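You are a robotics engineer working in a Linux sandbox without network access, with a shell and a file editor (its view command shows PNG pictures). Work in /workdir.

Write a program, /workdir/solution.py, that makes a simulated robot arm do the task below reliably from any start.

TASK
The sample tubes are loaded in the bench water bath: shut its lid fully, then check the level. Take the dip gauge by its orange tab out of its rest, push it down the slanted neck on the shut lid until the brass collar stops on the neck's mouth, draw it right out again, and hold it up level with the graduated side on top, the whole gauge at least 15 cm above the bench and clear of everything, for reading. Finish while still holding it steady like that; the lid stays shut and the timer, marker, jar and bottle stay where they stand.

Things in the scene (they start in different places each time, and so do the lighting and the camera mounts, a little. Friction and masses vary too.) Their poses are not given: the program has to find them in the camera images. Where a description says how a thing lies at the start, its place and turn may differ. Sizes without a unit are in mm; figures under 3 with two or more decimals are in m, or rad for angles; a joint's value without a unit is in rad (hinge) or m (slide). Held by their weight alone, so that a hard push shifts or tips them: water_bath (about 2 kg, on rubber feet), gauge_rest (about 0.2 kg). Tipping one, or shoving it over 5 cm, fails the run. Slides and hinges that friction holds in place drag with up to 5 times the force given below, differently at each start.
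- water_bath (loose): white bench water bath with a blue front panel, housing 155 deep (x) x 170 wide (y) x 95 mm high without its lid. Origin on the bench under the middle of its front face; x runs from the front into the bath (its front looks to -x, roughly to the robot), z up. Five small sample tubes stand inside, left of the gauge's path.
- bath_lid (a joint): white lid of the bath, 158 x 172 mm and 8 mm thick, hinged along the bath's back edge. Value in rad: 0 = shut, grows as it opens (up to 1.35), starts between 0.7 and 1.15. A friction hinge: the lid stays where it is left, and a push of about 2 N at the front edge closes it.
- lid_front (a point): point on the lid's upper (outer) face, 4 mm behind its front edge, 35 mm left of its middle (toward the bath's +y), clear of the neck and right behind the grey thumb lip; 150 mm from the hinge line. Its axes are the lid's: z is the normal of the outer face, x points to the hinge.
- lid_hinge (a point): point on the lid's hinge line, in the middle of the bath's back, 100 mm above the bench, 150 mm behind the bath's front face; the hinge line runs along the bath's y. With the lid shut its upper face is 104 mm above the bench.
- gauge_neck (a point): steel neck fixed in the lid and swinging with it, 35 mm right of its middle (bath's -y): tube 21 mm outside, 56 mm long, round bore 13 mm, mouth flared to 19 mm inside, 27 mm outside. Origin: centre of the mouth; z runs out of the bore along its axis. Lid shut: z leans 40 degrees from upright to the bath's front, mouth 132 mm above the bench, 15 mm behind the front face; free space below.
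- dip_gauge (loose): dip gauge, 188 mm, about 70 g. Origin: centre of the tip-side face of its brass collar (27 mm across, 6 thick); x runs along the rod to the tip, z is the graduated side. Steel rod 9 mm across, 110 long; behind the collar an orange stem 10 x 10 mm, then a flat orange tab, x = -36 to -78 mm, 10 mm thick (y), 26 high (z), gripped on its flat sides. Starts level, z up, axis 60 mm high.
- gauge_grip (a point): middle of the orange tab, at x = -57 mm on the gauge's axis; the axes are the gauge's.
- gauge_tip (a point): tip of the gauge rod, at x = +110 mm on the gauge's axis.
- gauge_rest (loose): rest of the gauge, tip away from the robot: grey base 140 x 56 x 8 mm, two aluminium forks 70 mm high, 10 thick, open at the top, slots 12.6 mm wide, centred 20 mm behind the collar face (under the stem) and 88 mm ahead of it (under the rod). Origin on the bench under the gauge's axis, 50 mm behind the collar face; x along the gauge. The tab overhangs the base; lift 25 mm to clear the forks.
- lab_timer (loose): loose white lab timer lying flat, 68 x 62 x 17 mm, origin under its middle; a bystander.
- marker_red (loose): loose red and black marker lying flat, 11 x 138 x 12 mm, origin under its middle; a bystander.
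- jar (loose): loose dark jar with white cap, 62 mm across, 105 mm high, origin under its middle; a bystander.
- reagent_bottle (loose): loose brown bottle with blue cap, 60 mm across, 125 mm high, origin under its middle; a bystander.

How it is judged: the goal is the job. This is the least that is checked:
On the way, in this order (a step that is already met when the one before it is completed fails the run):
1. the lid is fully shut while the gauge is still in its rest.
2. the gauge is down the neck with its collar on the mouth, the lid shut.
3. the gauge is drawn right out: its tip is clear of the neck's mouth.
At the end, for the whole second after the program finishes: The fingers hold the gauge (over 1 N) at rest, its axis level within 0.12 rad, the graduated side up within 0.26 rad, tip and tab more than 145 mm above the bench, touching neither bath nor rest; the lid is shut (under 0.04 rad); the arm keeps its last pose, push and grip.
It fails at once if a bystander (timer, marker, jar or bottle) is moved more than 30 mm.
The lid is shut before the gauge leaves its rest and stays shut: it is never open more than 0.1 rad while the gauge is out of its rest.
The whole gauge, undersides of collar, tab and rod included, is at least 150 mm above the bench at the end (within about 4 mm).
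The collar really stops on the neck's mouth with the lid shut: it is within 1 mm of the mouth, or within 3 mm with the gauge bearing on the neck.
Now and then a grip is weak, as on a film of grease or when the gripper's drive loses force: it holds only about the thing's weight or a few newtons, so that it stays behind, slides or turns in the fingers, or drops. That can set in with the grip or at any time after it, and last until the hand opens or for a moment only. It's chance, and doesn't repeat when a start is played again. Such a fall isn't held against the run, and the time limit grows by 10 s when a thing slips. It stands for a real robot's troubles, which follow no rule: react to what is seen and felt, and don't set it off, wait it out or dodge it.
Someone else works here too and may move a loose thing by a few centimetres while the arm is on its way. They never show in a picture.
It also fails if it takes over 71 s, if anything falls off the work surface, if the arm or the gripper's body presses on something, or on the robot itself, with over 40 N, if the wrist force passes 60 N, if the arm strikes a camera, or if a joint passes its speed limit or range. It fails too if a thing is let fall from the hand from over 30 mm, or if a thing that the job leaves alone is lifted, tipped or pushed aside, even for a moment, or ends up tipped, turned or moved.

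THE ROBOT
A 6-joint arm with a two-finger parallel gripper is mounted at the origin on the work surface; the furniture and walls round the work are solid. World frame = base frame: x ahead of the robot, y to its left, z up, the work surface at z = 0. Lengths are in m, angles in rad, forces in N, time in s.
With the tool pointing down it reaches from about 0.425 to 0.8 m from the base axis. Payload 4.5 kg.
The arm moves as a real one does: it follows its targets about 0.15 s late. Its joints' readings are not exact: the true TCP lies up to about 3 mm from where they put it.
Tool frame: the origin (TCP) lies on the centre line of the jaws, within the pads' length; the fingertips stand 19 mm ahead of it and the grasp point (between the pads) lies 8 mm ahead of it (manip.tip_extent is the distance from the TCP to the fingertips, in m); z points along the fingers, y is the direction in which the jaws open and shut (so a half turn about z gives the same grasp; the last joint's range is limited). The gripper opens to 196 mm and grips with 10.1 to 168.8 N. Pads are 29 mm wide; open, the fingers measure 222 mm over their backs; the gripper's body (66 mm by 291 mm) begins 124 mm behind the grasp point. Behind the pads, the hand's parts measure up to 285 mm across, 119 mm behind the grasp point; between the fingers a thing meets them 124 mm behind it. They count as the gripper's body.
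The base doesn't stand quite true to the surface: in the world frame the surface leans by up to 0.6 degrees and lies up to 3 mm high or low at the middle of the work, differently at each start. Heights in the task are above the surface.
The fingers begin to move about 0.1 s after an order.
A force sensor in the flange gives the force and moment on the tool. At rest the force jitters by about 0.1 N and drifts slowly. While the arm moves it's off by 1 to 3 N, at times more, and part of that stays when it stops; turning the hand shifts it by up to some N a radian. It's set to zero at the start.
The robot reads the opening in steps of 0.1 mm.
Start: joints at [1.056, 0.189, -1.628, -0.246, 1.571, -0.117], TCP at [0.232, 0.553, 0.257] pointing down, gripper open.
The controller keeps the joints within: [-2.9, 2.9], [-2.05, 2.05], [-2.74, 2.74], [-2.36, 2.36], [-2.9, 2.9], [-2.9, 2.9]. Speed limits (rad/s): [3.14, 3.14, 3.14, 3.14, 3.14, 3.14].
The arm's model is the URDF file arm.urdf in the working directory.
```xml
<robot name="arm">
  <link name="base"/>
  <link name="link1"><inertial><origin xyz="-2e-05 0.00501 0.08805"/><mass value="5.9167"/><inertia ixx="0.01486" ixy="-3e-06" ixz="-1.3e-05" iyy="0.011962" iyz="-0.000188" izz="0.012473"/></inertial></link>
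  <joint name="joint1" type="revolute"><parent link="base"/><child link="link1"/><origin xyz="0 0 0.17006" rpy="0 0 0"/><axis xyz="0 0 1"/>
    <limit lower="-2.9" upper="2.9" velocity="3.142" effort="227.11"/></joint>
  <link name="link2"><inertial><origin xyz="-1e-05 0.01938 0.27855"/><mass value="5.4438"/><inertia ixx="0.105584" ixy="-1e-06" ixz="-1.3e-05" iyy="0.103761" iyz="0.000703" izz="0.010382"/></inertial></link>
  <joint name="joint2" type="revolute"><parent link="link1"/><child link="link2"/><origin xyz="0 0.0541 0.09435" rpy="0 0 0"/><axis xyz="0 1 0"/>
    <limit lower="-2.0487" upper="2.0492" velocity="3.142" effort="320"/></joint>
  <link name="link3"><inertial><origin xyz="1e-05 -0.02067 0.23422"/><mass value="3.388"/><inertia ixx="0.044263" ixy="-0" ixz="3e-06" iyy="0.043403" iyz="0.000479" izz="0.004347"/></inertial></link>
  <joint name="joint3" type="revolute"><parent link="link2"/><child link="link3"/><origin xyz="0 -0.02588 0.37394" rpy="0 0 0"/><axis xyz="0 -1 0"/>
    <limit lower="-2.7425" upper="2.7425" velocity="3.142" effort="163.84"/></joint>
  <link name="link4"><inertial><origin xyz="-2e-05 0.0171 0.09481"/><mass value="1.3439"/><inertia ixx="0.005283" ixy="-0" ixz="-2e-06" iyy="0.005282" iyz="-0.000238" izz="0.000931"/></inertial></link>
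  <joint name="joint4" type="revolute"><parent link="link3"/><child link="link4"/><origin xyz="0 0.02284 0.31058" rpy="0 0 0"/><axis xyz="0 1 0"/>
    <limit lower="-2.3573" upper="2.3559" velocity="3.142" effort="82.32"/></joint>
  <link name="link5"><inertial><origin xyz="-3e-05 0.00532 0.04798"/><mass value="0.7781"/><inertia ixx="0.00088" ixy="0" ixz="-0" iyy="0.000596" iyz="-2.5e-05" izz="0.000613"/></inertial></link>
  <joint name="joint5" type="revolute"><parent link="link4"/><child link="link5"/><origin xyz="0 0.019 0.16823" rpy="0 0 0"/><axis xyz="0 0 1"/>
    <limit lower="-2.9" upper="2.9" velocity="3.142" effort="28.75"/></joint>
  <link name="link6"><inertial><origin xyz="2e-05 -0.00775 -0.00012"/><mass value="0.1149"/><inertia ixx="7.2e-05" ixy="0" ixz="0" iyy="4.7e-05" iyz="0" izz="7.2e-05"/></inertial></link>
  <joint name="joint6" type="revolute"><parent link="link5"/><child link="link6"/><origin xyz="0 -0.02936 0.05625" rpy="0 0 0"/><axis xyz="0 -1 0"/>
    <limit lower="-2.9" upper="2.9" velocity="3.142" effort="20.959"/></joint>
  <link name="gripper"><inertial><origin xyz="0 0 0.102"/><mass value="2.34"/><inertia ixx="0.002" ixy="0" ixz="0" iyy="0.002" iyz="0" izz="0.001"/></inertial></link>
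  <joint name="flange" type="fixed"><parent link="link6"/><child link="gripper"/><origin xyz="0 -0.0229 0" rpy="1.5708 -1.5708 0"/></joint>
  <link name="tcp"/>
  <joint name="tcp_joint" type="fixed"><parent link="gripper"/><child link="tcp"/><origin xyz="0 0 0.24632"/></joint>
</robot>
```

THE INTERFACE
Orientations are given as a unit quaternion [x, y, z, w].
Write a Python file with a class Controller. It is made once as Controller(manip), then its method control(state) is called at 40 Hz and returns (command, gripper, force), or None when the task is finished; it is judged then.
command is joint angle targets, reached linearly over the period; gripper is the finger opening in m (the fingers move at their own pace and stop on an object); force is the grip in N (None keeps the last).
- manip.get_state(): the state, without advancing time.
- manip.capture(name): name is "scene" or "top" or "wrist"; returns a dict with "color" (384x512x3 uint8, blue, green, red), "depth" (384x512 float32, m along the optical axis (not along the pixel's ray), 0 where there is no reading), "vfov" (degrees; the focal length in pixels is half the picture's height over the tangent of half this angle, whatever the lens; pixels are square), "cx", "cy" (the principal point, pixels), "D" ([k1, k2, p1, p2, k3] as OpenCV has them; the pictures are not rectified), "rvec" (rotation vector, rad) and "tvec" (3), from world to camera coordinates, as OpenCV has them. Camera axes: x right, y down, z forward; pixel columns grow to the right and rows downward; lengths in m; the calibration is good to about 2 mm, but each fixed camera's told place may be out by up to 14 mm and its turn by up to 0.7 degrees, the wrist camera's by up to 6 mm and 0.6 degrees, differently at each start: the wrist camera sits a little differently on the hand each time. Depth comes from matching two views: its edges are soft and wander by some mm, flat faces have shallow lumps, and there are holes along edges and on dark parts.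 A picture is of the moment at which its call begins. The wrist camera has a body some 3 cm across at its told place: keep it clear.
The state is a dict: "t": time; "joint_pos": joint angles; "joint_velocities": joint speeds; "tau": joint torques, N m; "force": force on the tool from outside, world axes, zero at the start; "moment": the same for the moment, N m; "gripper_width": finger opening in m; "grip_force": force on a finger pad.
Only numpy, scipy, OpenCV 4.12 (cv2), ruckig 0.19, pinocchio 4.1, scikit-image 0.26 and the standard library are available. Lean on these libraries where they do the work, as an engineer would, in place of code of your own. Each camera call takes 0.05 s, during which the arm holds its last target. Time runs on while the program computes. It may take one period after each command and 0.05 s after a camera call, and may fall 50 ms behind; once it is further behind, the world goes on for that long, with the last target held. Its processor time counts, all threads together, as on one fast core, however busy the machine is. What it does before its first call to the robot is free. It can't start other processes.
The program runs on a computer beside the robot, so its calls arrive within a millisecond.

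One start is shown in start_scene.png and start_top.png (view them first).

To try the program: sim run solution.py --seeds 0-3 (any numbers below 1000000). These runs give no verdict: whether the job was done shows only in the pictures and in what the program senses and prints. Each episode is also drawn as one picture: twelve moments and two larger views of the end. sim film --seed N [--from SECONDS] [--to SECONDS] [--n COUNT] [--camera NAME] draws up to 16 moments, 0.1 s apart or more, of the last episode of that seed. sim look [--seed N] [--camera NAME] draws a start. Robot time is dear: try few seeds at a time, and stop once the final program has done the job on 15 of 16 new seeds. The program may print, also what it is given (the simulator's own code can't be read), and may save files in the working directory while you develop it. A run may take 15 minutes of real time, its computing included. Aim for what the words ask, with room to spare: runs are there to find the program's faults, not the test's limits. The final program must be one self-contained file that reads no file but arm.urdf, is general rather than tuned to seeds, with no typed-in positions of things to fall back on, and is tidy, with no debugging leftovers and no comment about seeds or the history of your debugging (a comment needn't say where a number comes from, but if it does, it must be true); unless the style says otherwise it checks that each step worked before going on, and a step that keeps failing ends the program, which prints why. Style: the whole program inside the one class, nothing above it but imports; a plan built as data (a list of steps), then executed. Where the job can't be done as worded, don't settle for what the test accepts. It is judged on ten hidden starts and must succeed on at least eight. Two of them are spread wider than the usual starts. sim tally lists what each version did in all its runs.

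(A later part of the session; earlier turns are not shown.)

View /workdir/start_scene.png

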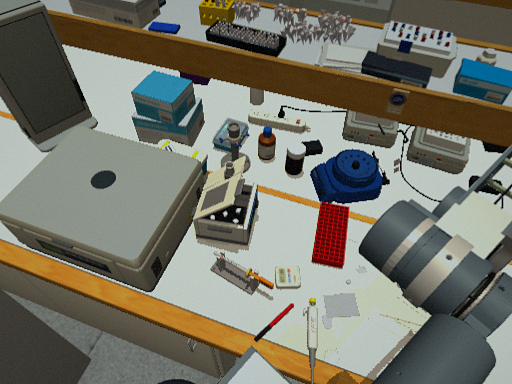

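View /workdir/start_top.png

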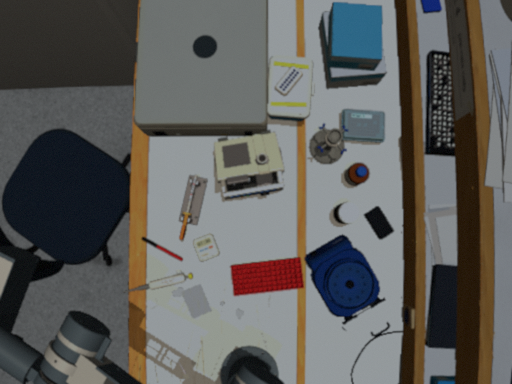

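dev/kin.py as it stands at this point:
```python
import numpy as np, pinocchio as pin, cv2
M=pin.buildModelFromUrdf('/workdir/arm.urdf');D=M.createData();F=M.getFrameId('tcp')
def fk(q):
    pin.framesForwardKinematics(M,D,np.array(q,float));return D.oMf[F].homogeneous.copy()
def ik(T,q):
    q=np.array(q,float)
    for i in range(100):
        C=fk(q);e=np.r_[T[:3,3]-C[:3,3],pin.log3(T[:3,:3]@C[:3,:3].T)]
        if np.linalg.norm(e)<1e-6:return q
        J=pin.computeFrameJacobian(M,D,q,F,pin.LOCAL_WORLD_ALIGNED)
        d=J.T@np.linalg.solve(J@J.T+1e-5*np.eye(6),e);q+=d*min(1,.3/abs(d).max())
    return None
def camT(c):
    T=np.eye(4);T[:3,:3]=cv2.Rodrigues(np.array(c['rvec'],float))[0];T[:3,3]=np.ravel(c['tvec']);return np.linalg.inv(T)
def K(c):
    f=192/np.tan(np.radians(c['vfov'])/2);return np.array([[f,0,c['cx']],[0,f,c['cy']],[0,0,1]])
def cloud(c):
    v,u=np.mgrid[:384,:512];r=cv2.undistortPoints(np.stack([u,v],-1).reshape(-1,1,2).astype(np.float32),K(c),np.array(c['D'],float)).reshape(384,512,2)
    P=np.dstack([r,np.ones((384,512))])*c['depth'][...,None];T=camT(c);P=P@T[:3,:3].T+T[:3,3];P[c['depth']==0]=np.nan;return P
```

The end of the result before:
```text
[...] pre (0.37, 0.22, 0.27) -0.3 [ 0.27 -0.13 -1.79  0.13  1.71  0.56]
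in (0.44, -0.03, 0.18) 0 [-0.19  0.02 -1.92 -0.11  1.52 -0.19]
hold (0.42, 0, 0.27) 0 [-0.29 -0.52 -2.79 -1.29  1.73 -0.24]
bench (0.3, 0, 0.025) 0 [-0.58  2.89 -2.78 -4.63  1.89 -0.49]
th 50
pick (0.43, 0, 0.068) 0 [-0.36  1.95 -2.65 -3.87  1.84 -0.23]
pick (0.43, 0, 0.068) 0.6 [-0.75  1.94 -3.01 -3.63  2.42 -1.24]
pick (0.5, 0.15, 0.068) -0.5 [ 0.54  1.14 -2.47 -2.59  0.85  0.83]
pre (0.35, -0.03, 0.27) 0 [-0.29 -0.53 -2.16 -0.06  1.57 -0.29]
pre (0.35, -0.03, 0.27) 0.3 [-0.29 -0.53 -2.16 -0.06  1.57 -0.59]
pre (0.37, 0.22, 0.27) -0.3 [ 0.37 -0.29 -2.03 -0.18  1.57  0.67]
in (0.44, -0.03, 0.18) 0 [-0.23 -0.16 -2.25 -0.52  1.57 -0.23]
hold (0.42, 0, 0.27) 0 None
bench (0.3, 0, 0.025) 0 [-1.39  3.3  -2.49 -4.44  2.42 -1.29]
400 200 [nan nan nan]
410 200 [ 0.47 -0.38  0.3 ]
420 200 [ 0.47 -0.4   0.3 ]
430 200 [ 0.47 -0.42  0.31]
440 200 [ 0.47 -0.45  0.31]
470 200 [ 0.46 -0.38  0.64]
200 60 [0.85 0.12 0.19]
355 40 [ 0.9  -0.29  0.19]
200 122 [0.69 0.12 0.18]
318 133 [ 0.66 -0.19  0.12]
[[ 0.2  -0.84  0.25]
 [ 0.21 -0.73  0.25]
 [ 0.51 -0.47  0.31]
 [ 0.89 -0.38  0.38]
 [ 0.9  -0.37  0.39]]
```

```bash
cd /workdir; cat > dev/c.py <<'E'
from kin import *;import pickle
from scipy import ndimage as ni
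np.set_printoptions(precision=4,suppress=True,linewidth=150)
d=pickle.load(open('/workdir/data/p0.pkl','rb'))
P=cloud(d['top'])
n=np.cross(np.roll(P,-2,0)-np.roll(P,2,0),np.roll(P,-2,1)-np.roll(P,2,1));n/=np.linalg.norm(n,axis=2,keepdims=True)
m=(P[...,2]>.115)&(P[...,2]<.25)&(n[...,2]>.25)&(n[...,2]<.87)&(n[...,0]>abs(n[...,1]))&(P[...,0]<.8)&(abs(P[...,1])<.35)
l,k=ni.label(m);c=np.bincount(l.ravel())[1:];print(np.sort(c)[-4:]);p=P[l==c.argmax()+1]
for i in range(4):
    c=p.mean(0);nn=np.linalg.svd(p-c,full_matrices=False)[2][2];r=(p-c)@nn;p=p[abs(r)<2*r.std()]
nn*=np.sign(nn[2]);print(c,nn,np.arccos(nn[2]),np.arctan2(nn[1],nn[0]),r.std(),np.percentile(p,[1,99],axis=0), c[0]+(c[2]-.1+.004/nn[2]*-1)*nn[2]/np.hypot(*nn[:2]))
E
python3 dev/c.py
```

```text
[   3    3    3 1087]
[ 0.6241 -0.0053  0.1679] [ 0.798  -0.0816  0.5971] 0.9308847325429653 -0.1018511432818423 0.0015606425343485649 [[ 0.5862 -0.0847  0.1164]
 [ 0.6643  0.061   0.2197]] 0.6697036846487204
```

```bash
cd /workdir; cat > dev/probe1.py <<'E'
import numpy as np, pickle, pinocchio as pin
from scipy.spatial.transform import Rotation as Ro
M=pin.buildModelFromUrdf('arm.urdf');D=M.createData();F=M.getFrameId('tcp')
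def fk(q):
    pin.framesForwardKinematics(M,D,np.array(q,float));return D.oMf[F].homogeneous.copy()
def ik(T,q):
    q=np.array(q,float)
    for i in range(100):
        C=fk(q);e=np.r_[T[:3,3]-C[:3,3],pin.log3(T[:3,:3]@C[:3,:3].T)]
        if np.linalg.norm(e)<1e-6:return q
        J=pin.computeFrameJacobian(M,D,q,F,pin.LOCAL_WORLD_ALIGNED)
        d=J.T@np.linalg.solve(J@J.T+1e-5*np.eye(6),e);q+=d*min(1,.3/abs(d).max())
def pose(p,yaw,tilt=0):
    T=np.eye(4);T[:3,:3]=Ro.from_euler('ZY',[yaw,-tilt]).as_matrix()@np.diag([1,-1,-1]);T[:3,3]=p;return T
class Controller:
    def __init__(s,m):
        s.m=m;s.g=s.run();s.w=.05;s.q=None;s.caps={};s.log=[]
    def control(s,st):
        s.st=st
        if s.q is None:s.q=st['joint_pos'].copy()
        s.log.append((dict(st),s.q.copy()))
        try:next(s.g)
        except StopIteration:
            pickle.dump((s.caps,s.log),open('data/p1.pkl','wb'));return None
        return s.q,s.w,40
    def mj(s,T,d):
        a=s.q.copy();b=ik(T,a);n=int(d*40)
        for i in range(1,n+1):
            u=i/n;s.q=a+(b-a)*u**3*(10-15*u+6*u*u);yield
    def cap(s,k,cams=('wrist',)):
        for i in range(16):yield
        for c in cams:s.caps[k+'_'+c]=(s.m.capture(c),s.m.get_state())
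    def run(s):
        yaw=-.1
        yield from s.mj(pose((.49,0,.33),yaw),2.2);yield from s.cap('over')
        s.w=0
        yield from s.mj(pose((.55,0.0,.28),yaw),1);yield from s.cap('lid')
        H=np.array([.669,-.016,.1]);R=Ro.from_euler('z',yaw).as_matrix()
        def at(a,r,off=.004):
            p=np.array([-r*np.cos(a)+off*np.sin(a)+.0145,.035,r*np.sin(a)+off*np.cos(a)+.019]);return pose(H+R@p,yaw)
        T=at(1.08,.14);U=T.copy();U[2,3]+=.03
        yield from s.mj(U,.8);yield from s.mj(T,.6)
        for i in range(160):
            u=i/159;s.q=ik(at(1.08*(1-u)-.01*u,.14-.012*min(1,u*2)),s.q);yield
            if s.st['force'][2]>20:break
        yield from s.cap('shut',('wrist','scene'))
        T=fk(s.q);T[2,3]+=.08;yield from s.mj(T,.7);s.w=.05
        N=H+R@np.array([-.135,-.035,.032])
        yield from s.mj(pose(N+R@(-.04,0,.06),yaw),1);yield from s.cap('neck0',('wrist','top','scene'))
        yield from s.mj(pose(N+R@(-.02,0,.05),yaw,.35),1);yield from s.cap('neck1')
        yield from s.mj(pose(N+R@(-.08,0,.14),yaw,-.87),1.8);yield from s.cap('neck2')
        yield from s.mj(pose((.47,.135,.2),.33),1.8);yield from s.cap('g0')
        yield from s.mj(pose((.47,.135,.115),.33),1);yield from s.cap('g1')
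E
sim run dev/probe1.py --seeds 1
cat > dev/d.py <<'E'
from kin import *;import pickle
np.set_printoptions(precision=4,suppress=True,linewidth=150)
caps,log=pickle.load(open('/workdir/data/p1.pkl','rb'))
o=[]
for k,(c,st) in caps.items():
    if 'wrist' in k:
        o.append(c['color']);print(k,st['t'],st['gripper_width'],(np.linalg.inv(fk(st['joint_pos']))@camT(c))[:3,3], st['force'])
cv2.imwrite('/workdir/m.png',cv2.resize(np.vstack([np.hstack(o[:2]),np.hstack(o[2:4])]),None,fx=2,fy=2,interpolation=cv2.INTER_CUBIC))
cv2.imwrite('/workdir/m2.png',cv2.resize(np.vstack([np.hstack(o[4:6]),np.hstack(o[6:8])]),None,fx=2,fy=2,interpolation=cv2.INTER_CUBIC))
for st,q in log[::6]:
    if 5<st['t']<11:print(round(st['t'],2),fk(st['joint_pos'])[:3,3],fk(q)[:3,3],st['force'].round(1))
E
python3 dev/d.py
```

View /workdir/m.png

View /workdir/m2.png

```text
seed 1: ran (20.95 s)
  peaks (forces smoothed over 0.04 s; joint_speed as a share of its limit): {'wrist_N': 53.83, 'joint_speed': 0.79}
seed 1 drawn, picture: /workdir/pics/film_2_1.png
1 run
over_wrist 2.65 0.049955 [ 0.0743 -0.0118 -0.2263] [-6.0354  1.3206 -0.2044]
lid_wrist 4.1 0.000412 [ 0.0743 -0.0118 -0.2263] [-6.5349  0.9691 -0.6164]
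shut_wrist 9.95 0.000412 [ 0.0743 -0.0118 -0.2262] [-36.5251  -0.3125  45.0552]
neck0_wrist 12.15 0.049955 [ 0.0743 -0.0118 -0.2262] [-5.554  -0.0885 -0.1146]
neck1_wrist 13.7 0.049955 [ 0.0743 -0.0117 -0.2263] [-6.6696  0.4534 -1.2902]
neck2_wrist 15.95 0.049955 [ 0.0744 -0.0117 -0.2262] [-2.5333 -0.0824  0.0376]
g0_wrist 18.2 0.049955 [ 0.0743 -0.0117 -0.2263] [-3.6336 -0.8326  0.4092]
g1_wrist 19.65 0.049955 [ 0.0743 -0.0117 -0.2263] [-3.3293 -0.8126  0.049 ]
5.05 [0.6243 0.0234 0.2742] [0.6249 0.0236 0.2712] [-5.8  0.4  1. ]
5.2 [0.6254 0.0235 0.2705] [0.6251 0.0236 0.2593] [-5.7  0.6  1.7]
5.35 [0.6252 0.0236 0.2582] [0.6249 0.0236 0.2474] [-5.8 -0.8  0.1]
5.5 [0.6247 0.0236 0.2474] [0.6248 0.0236 0.2444] [-5.9 -0.1 -0.9]
5.65 [0.6242 0.0237 0.2438] [0.6209 0.024  0.2415] [-5.3  0.3 -0.1]
5.8 [0.6204 0.024  0.2402] [0.6164 0.0244 0.2379] [-5.4 -0.1  0. ]
5.95 [0.6167 0.0244 0.2379] [0.6121 0.0249 0.2341] [-2.1  0.2  1.2]
6.1 [0.6122 0.0248 0.2342] [0.608  0.0253 0.2302] [-3.9 -0.3  3.2]
6.25 [0.6079 0.0252 0.2303] [0.6041 0.0257 0.2262] [-5.6 -0.3  5.7]
6.4 [0.604  0.0256 0.2261] [0.6004 0.0261 0.222 ] [-6.  -0.4  5.9]
6.55 [0.6002 0.026  0.2219] [0.5969 0.0264 0.2177] [-5.3  0.2  5.4]
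6.7 [0.5967 0.0264 0.2175] [0.5936 0.0267 0.2133] [-6.8 -1.2  5.7]
6.85 [0.5934 0.0267 0.213 ] [0.5905 0.0271 0.2087] [-6.2  0.2  4.8]
7.0 [0.5902 0.027  0.2085] [0.5876 0.0273 0.2041] [-5.8 -0.5  5.6]
7.15 [0.5873 0.0274 0.2037] [0.5849 0.0276 0.1994] [-6.7  0.1  5.3]
7.3 [0.5847 0.0276 0.1989] [0.5825 0.0279 0.1946] [-7.1 -0.5  4.7]
7.45 [0.5822 0.0279 0.1941] [0.5803 0.0281 0.1897] [-7.4  0.2  4.9]
7.6 [0.58   0.0281 0.1895] [0.5778 0.0283 0.1851] [-7.   0.1  4.9]
7.75 [0.5775 0.0283 0.1848] [0.5752 0.0286 0.1805] [-6.5 -1.2  5.4]
7.9 [0.5751 0.0285 0.1803] [0.5727 0.0288 0.1759] [-4.9 -1.2  3.5]
8.05 [0.5729 0.0287 0.1761] [0.5705 0.0291 0.1711] [-3.2 -1.   2.5]
8.2 [0.5707 0.0289 0.1714] [0.5685 0.0293 0.1662] [-1.9 -1.   2.1]
8.35 [0.5685 0.0292 0.1662] [0.5666 0.0294 0.1613] [-2.6 -1.8  2.3]
8.5 [0.5667 0.0294 0.161 ] [0.565  0.0296 0.1563] [-1.8 -1.3  2.7]
8.65 [0.565  0.0296 0.1559] [0.5636 0.0298 0.1512] [-2.3 -1.2  2.5]
8.8 [0.5635 0.0297 0.1508] [0.5624 0.0299 0.1461] [-2.3 -0.9  2.7]
8.95 [0.5624 0.0299 0.1457] [0.5614 0.03   0.1409] [-2.6 -0.7  2.3]
9.1 [0.5614 0.03   0.1405] [0.5606 0.0301 0.1357] [-2.5 -1.4  3. ]
9.25 [0.5605 0.0301 0.1352] [0.56   0.0301 0.1305] [-2.2 -0.5  3.2]
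9.4 [0.56   0.0301 0.13  ] [0.5596 0.0301 0.1252] [-3.  -0.5  2.7]
9.55 [0.5597 0.0301 0.1247] [0.5595 0.0302 0.1217] [-2.4 -0.3  3.5]
9.7 [0.5599 0.0303 0.1236] [0.5595 0.0302 0.1217] [-33.5  -0.4  42.2]
9.85 [0.5599 0.0303 0.1236] [0.5595 0.0302 0.1217] [-36.2  -0.3  44.9]
10.1 [0.5598 0.0303 0.1235] [0.5598 0.0301 0.1235] [-36.6  -0.2  45. ]
10.25 [0.559  0.0305 0.1246] [0.5614 0.03   0.1408] [-5.9 -0.  -2.1]
10.4 [0.5593 0.0306 0.141 ] [0.5619 0.03   0.1715] [-5.2  0.1 -2. ]
10.55 [0.5603 0.0305 0.1703] [0.5602 0.0301 0.196 ] [-5.4 -0.4  0.1]
10.7 [0.5595 0.0306 0.1923] [0.5595 0.0302 0.2017] [-5.9  0.3  1.8]
10.85 [0.5587 0.0306 0.1989] [0.5578 0.0282 0.2016] [-5.4  0.9  0.3]
```

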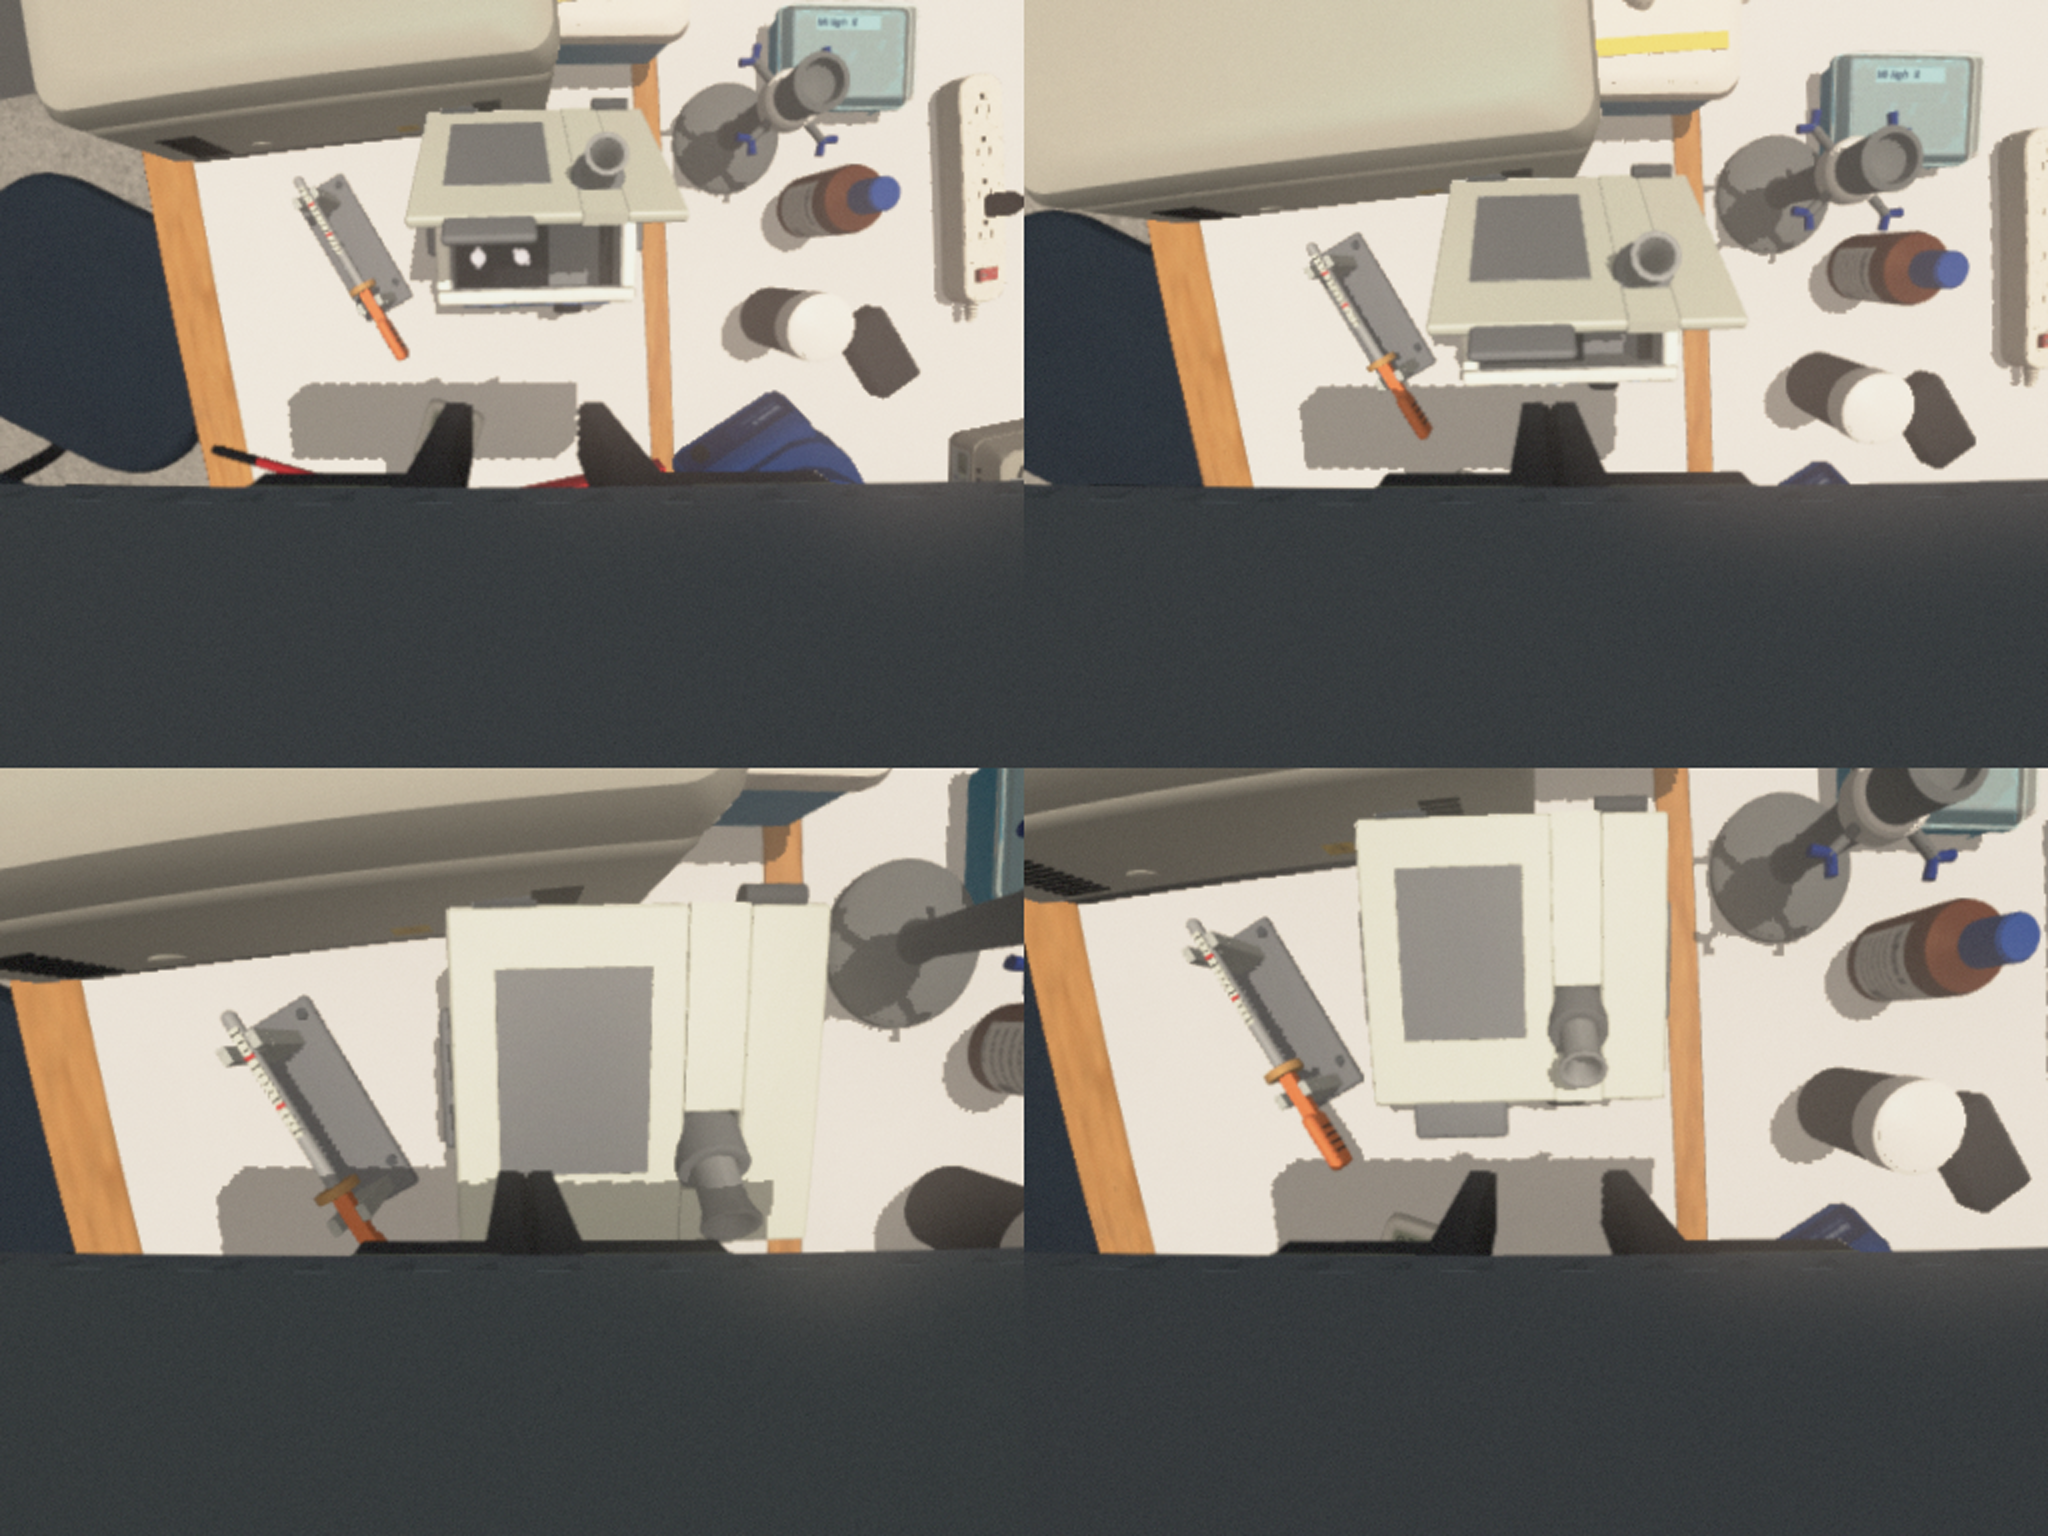

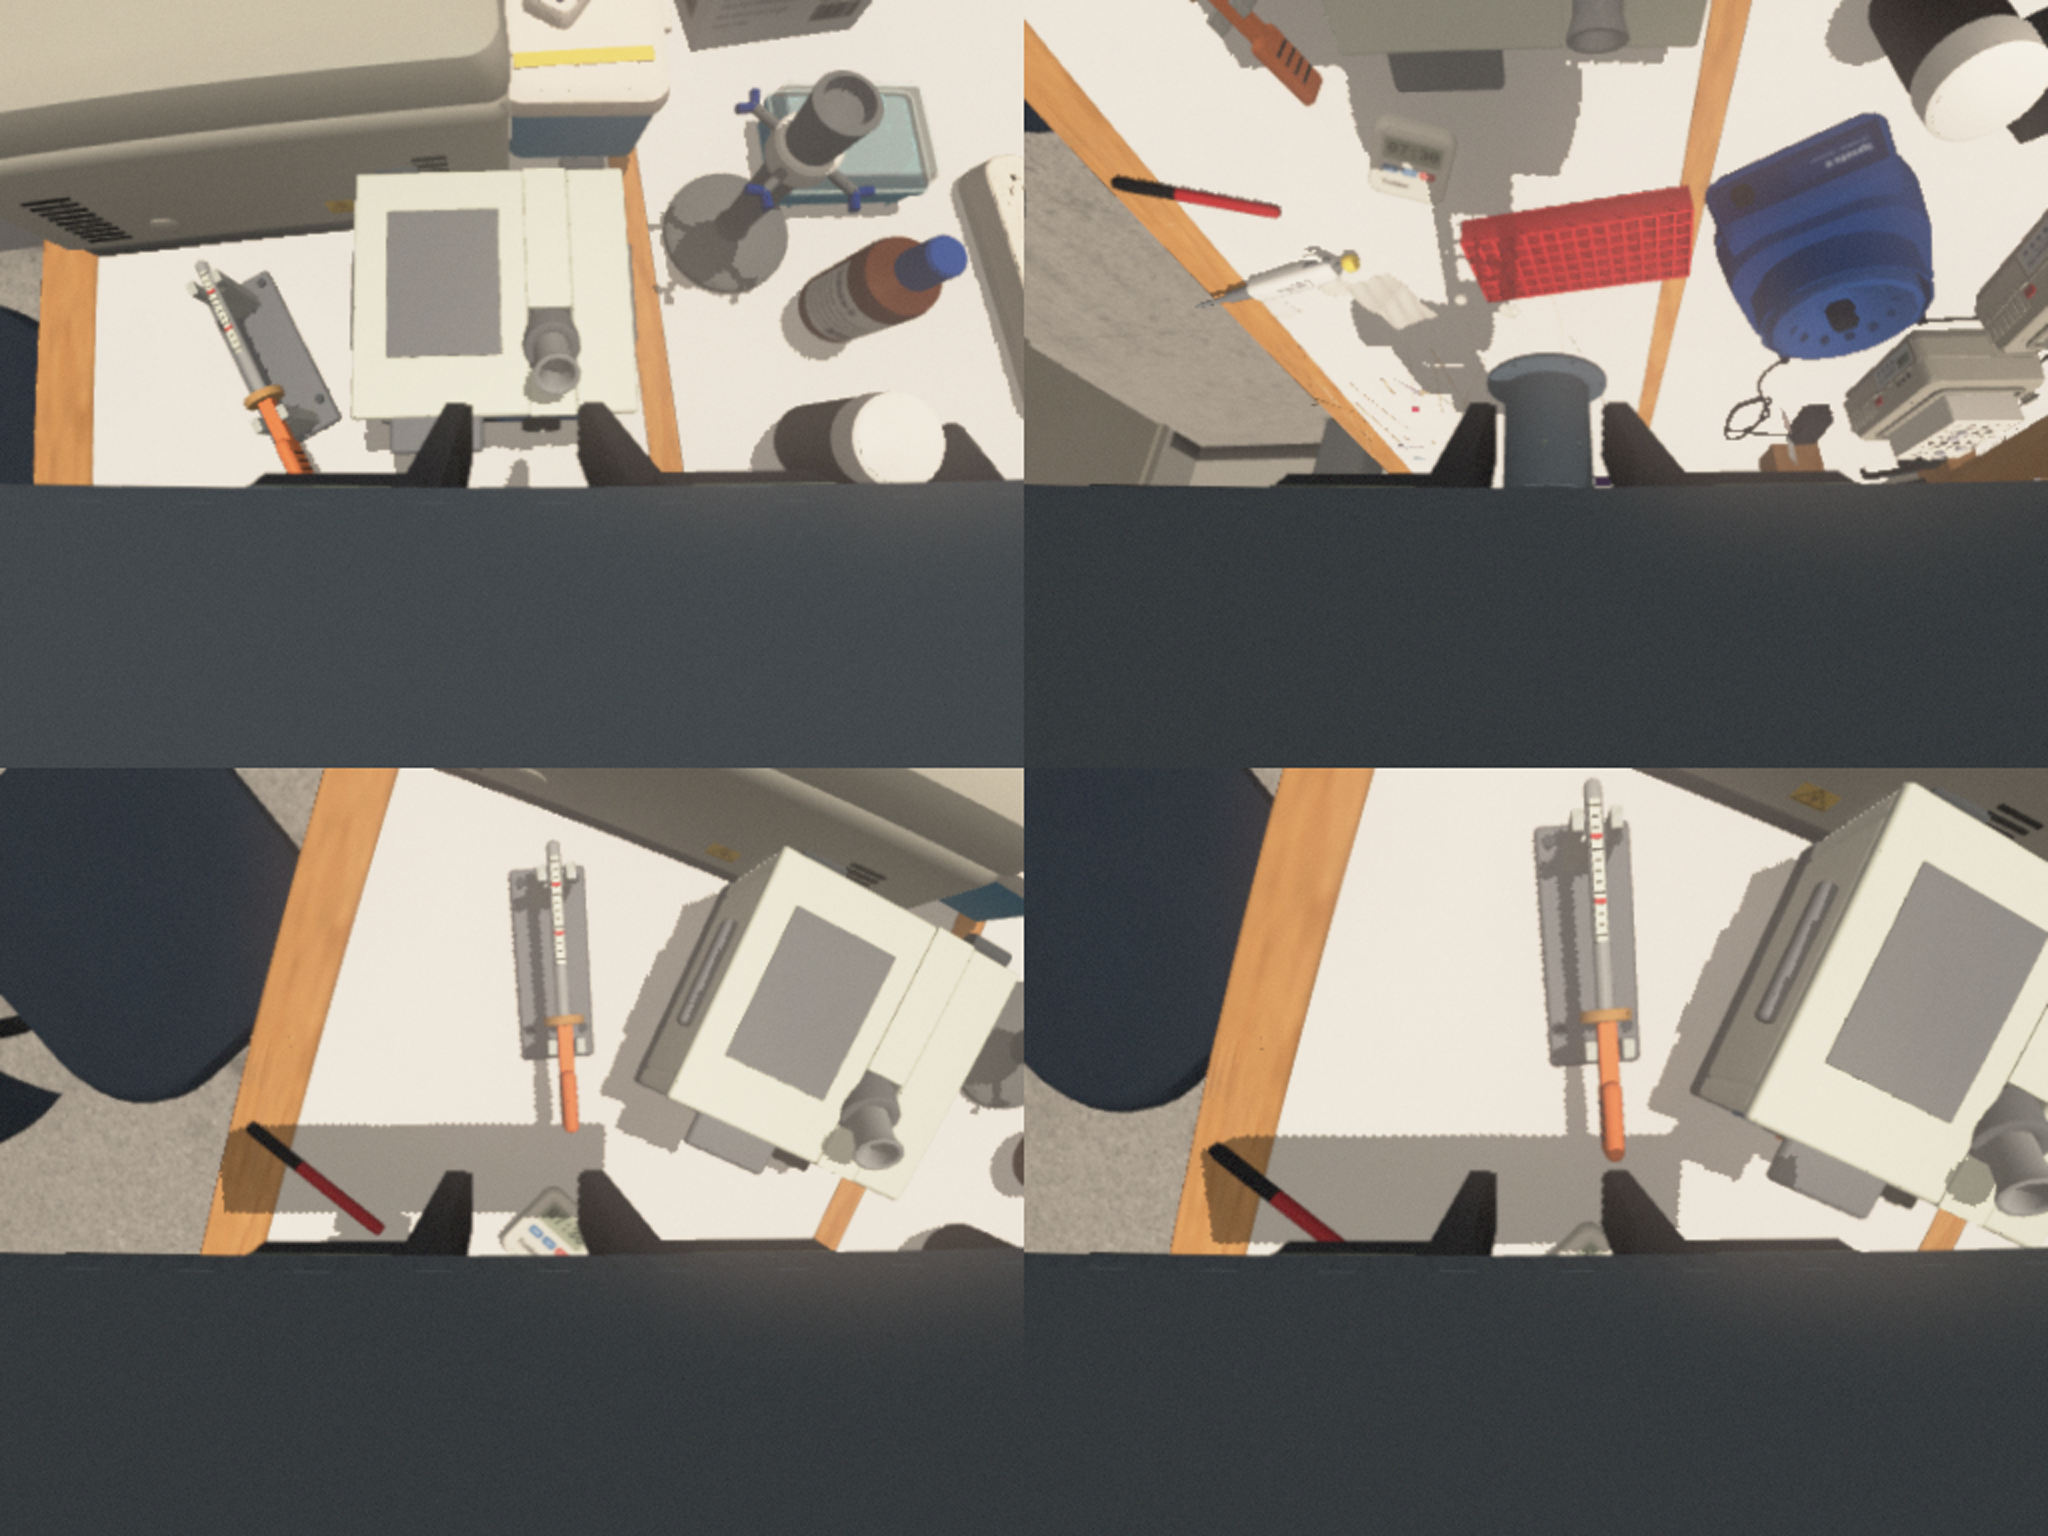

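```bash
cd /workdir; cat > dev/e.py <<'E'
from kin import *;import pickle
np.set_printoptions(precision=4,suppress=True,linewidth=150)
caps,log=pickle.load(open('/workdir/data/p1.pkl','rb'))
o=[]
for k in('lid','neck0','neck2','g1'):
    c=caps[k+'_wrist'][0];P=cloud(c);h=cv2.applyColorMap(np.uint8(np.clip(np.nan_to_num(P[...,2],nan=-1)+.01,0,.16 if k!='lid' else .3)/(.16 if k!='lid' else .3)*255),cv2.COLORMAP_TURBO);o.append(h[:256])
cv2.imwrite('/workdir/m.png',cv2.resize(np.vstack([np.hstack(o[:2]),np.hstack(o[2:4])]),None,fx=2,fy=2,interpolation=cv2.INTER_NEAREST))
c,st=caps['g1_wrist'];P=cloud(c)
for v in(10,40,70,100,124,135,160,180):print(v,(P[v,278:302,2]*1000).round().astype(int))
Ti=np.linalg.inv(fk(st['joint_pos']));Q=P@Ti[:3,:3].T+Ti[:3,3]
for v in(203,210,220,230,240,250,280,330):print(v,(Q[v,[226,230,233,293,297,300]]*1000).round().ravel())
z=lambda k,a,b,c_,d,f:cv2.resize(caps[k+'_wrist'][0]['color'][a:b,c_:d],None,fx=f,fy=f,interpolation=cv2.INTER_CUBIC)
A=z('g1',0,256,200,330,5);B=z('neck0',130,258,230,330,10);C=z('lid',180,250,220,320,10);C2=z('neck2',0,58,240,340,10)
cv2.imwrite('/workdir/m2.png',np.hstack([A,B,np.vstack([C,C2])])[:,:,:])
hs=cv2.cvtColor(c['color'],cv2.COLOR_BGR2HSV)
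print(hs[180,294],hs[135,292],hs[124,283],hs[100,60],hs[50,130]);hs=cv2.cvtColor(caps['neck2_wrist'][0]['color'],cv2.COLOR_BGR2HSV);print(hs[40,138],hs[30,20])
m=np.array([s['moment'] for s,q in log]);f=np.array([s['force'] for s,q in log]);print(m[-10:],f[-10:])
E
python3 dev/e.py
```

View /workdir/m.png

View /workdir/m2.png

```text
10 [ 5 22 52 65 65 66 66 66 66 61 36  9  2  1  3  4  3  2  1  2  3  1  2  2]
40 [                  45                   46                   49                   57                   64                   65                   68
                   66                   67                   67                   66                   63                   55                   47
                   43                   37 -9223372036854775808                   10                   10                    9                   11
                   10                   10                   10]
70 [                   9                   10                   10                   11                   23                   52                   64
                   67                   67                   66                   67                   67                   56 -9223372036854775808
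                   16                   11                   11                   10                   10                   10                    9
                   10                   11                   10]
100 [                   9                   10                   12                   11                   11                   16 -9223372036854775808
                   55                   62                   66                   66                   67                   66                   66
                   63                   52                   23                   12                   11                   10                   11
                   10                   11                   11]
124 [60 65 68 70 71 72 72 73 74 75 74 74 75 75 75 75 75 73 75 74 73 74 73 72]
135 [11 13 15 20 25 40 54 63 65 68 69 68 66 68 66 66 66 65 59 60 64 65 66 67]
160 [                   4                    3                    4                    3                    4                    4                    4
                    4                    4                   16 -9223372036854775808                   61                   70                   73
                   75                   75                   76                   75                   74                   68 -9223372036854775808
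 -9223372036854775808                   10                    3]
180 [                   2                    2                    3                    3                    2                    5                    1
                    4                    5                    8 -9223372036854775808                   55                   69                   73
                   75                   75                   76                   77                   75                   75                   75
                   68 -9223372036854775808 -9223372036854775808]
203 [ 13. -37.   7.  12. -34.   7.  12. -31.   9.  12.  24.  11.  nan  nan  nan  12.  30.   8.]
210 [ 12. -35. -15.  12. -32. -15.  11. -29. -10.  10.  22.  -6.  12.  24. -14.  13.  26. -16.]
220 [ 12. -32. -41.  12. -29. -39.   6. -29. -22.   3.  21. -12.   9.  21. -32.  11.  22. -38.]
230 [ nan  nan  nan   6. -29. -43.  -4. -29. -18.  -5.  21. -15.   2.  21. -35.   7.  21. -47.]
240 [  4. -31. -57.   1. -29. -52.  -7. -28. -33.  nan  nan  nan  -5.  21. -38.  -0.  21. -47.]
250 [  31.  -22. -133.   31.  -21. -132.   31.  -20. -132.   31.    3. -133.   31.    5. -133.   31.    6. -133.]
280 [  31.  -20. -154.   32.  -19. -155.   31.  -18. -153.   30.    0. -153.   31.    1. -154.   31.    2. -154.]
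330 [  31.  -18. -175.   30.  -17. -174.   31.  -16. -175.   31.   -3. -175.   31.   -2. -175.   31.   -1. -175.]
[ 10 154 234] [ 12 141 240] [ 14 117 185] [111  54  61] [ 14 144 215]
[  9 132 149] [ 19  21 235]
[[-0.0039  0.0006 -0.0038]
 [-0.0163  0.0006 -0.0025]
 [-0.0051  0.0073 -0.0177]
 [-0.0171  0.0105 -0.0087]
 [-0.0073  0.0124 -0.0157]
 [-0.0115  0.0025 -0.0135]
 [-0.0094 -0.0016 -0.0097]
 [-0.0187  0.0111 -0.0185]
 [-0.0102  0.0112 -0.0058]
 [-0.0166  0.0089 -0.0133]] [[-3.1242 -0.668  -0.0807]
 [-2.8965 -0.7271 -0.1384]
 [-3.0716 -0.6952  0.0095]
 [-3.1206 -1.0927  0.0855]
 [-3.1357 -0.6808 -0.0735]
 [-3.3604 -0.7769  0.2458]
 [-3.2482 -1.1744 -0.1952]
 [-3.2329 -0.7524 -0.0411]
 [-3.1493 -0.8087 -0.0273]
 [-3.3075 -0.8815  0.1735]]
/workdir/dev/e.py:9: RuntimeWarning: invalid value encountered in cast
  for v in(10,40,70,100,124,135,160,180):print(v,(P[v,278:302,2]*1000).round().astype(int))
```

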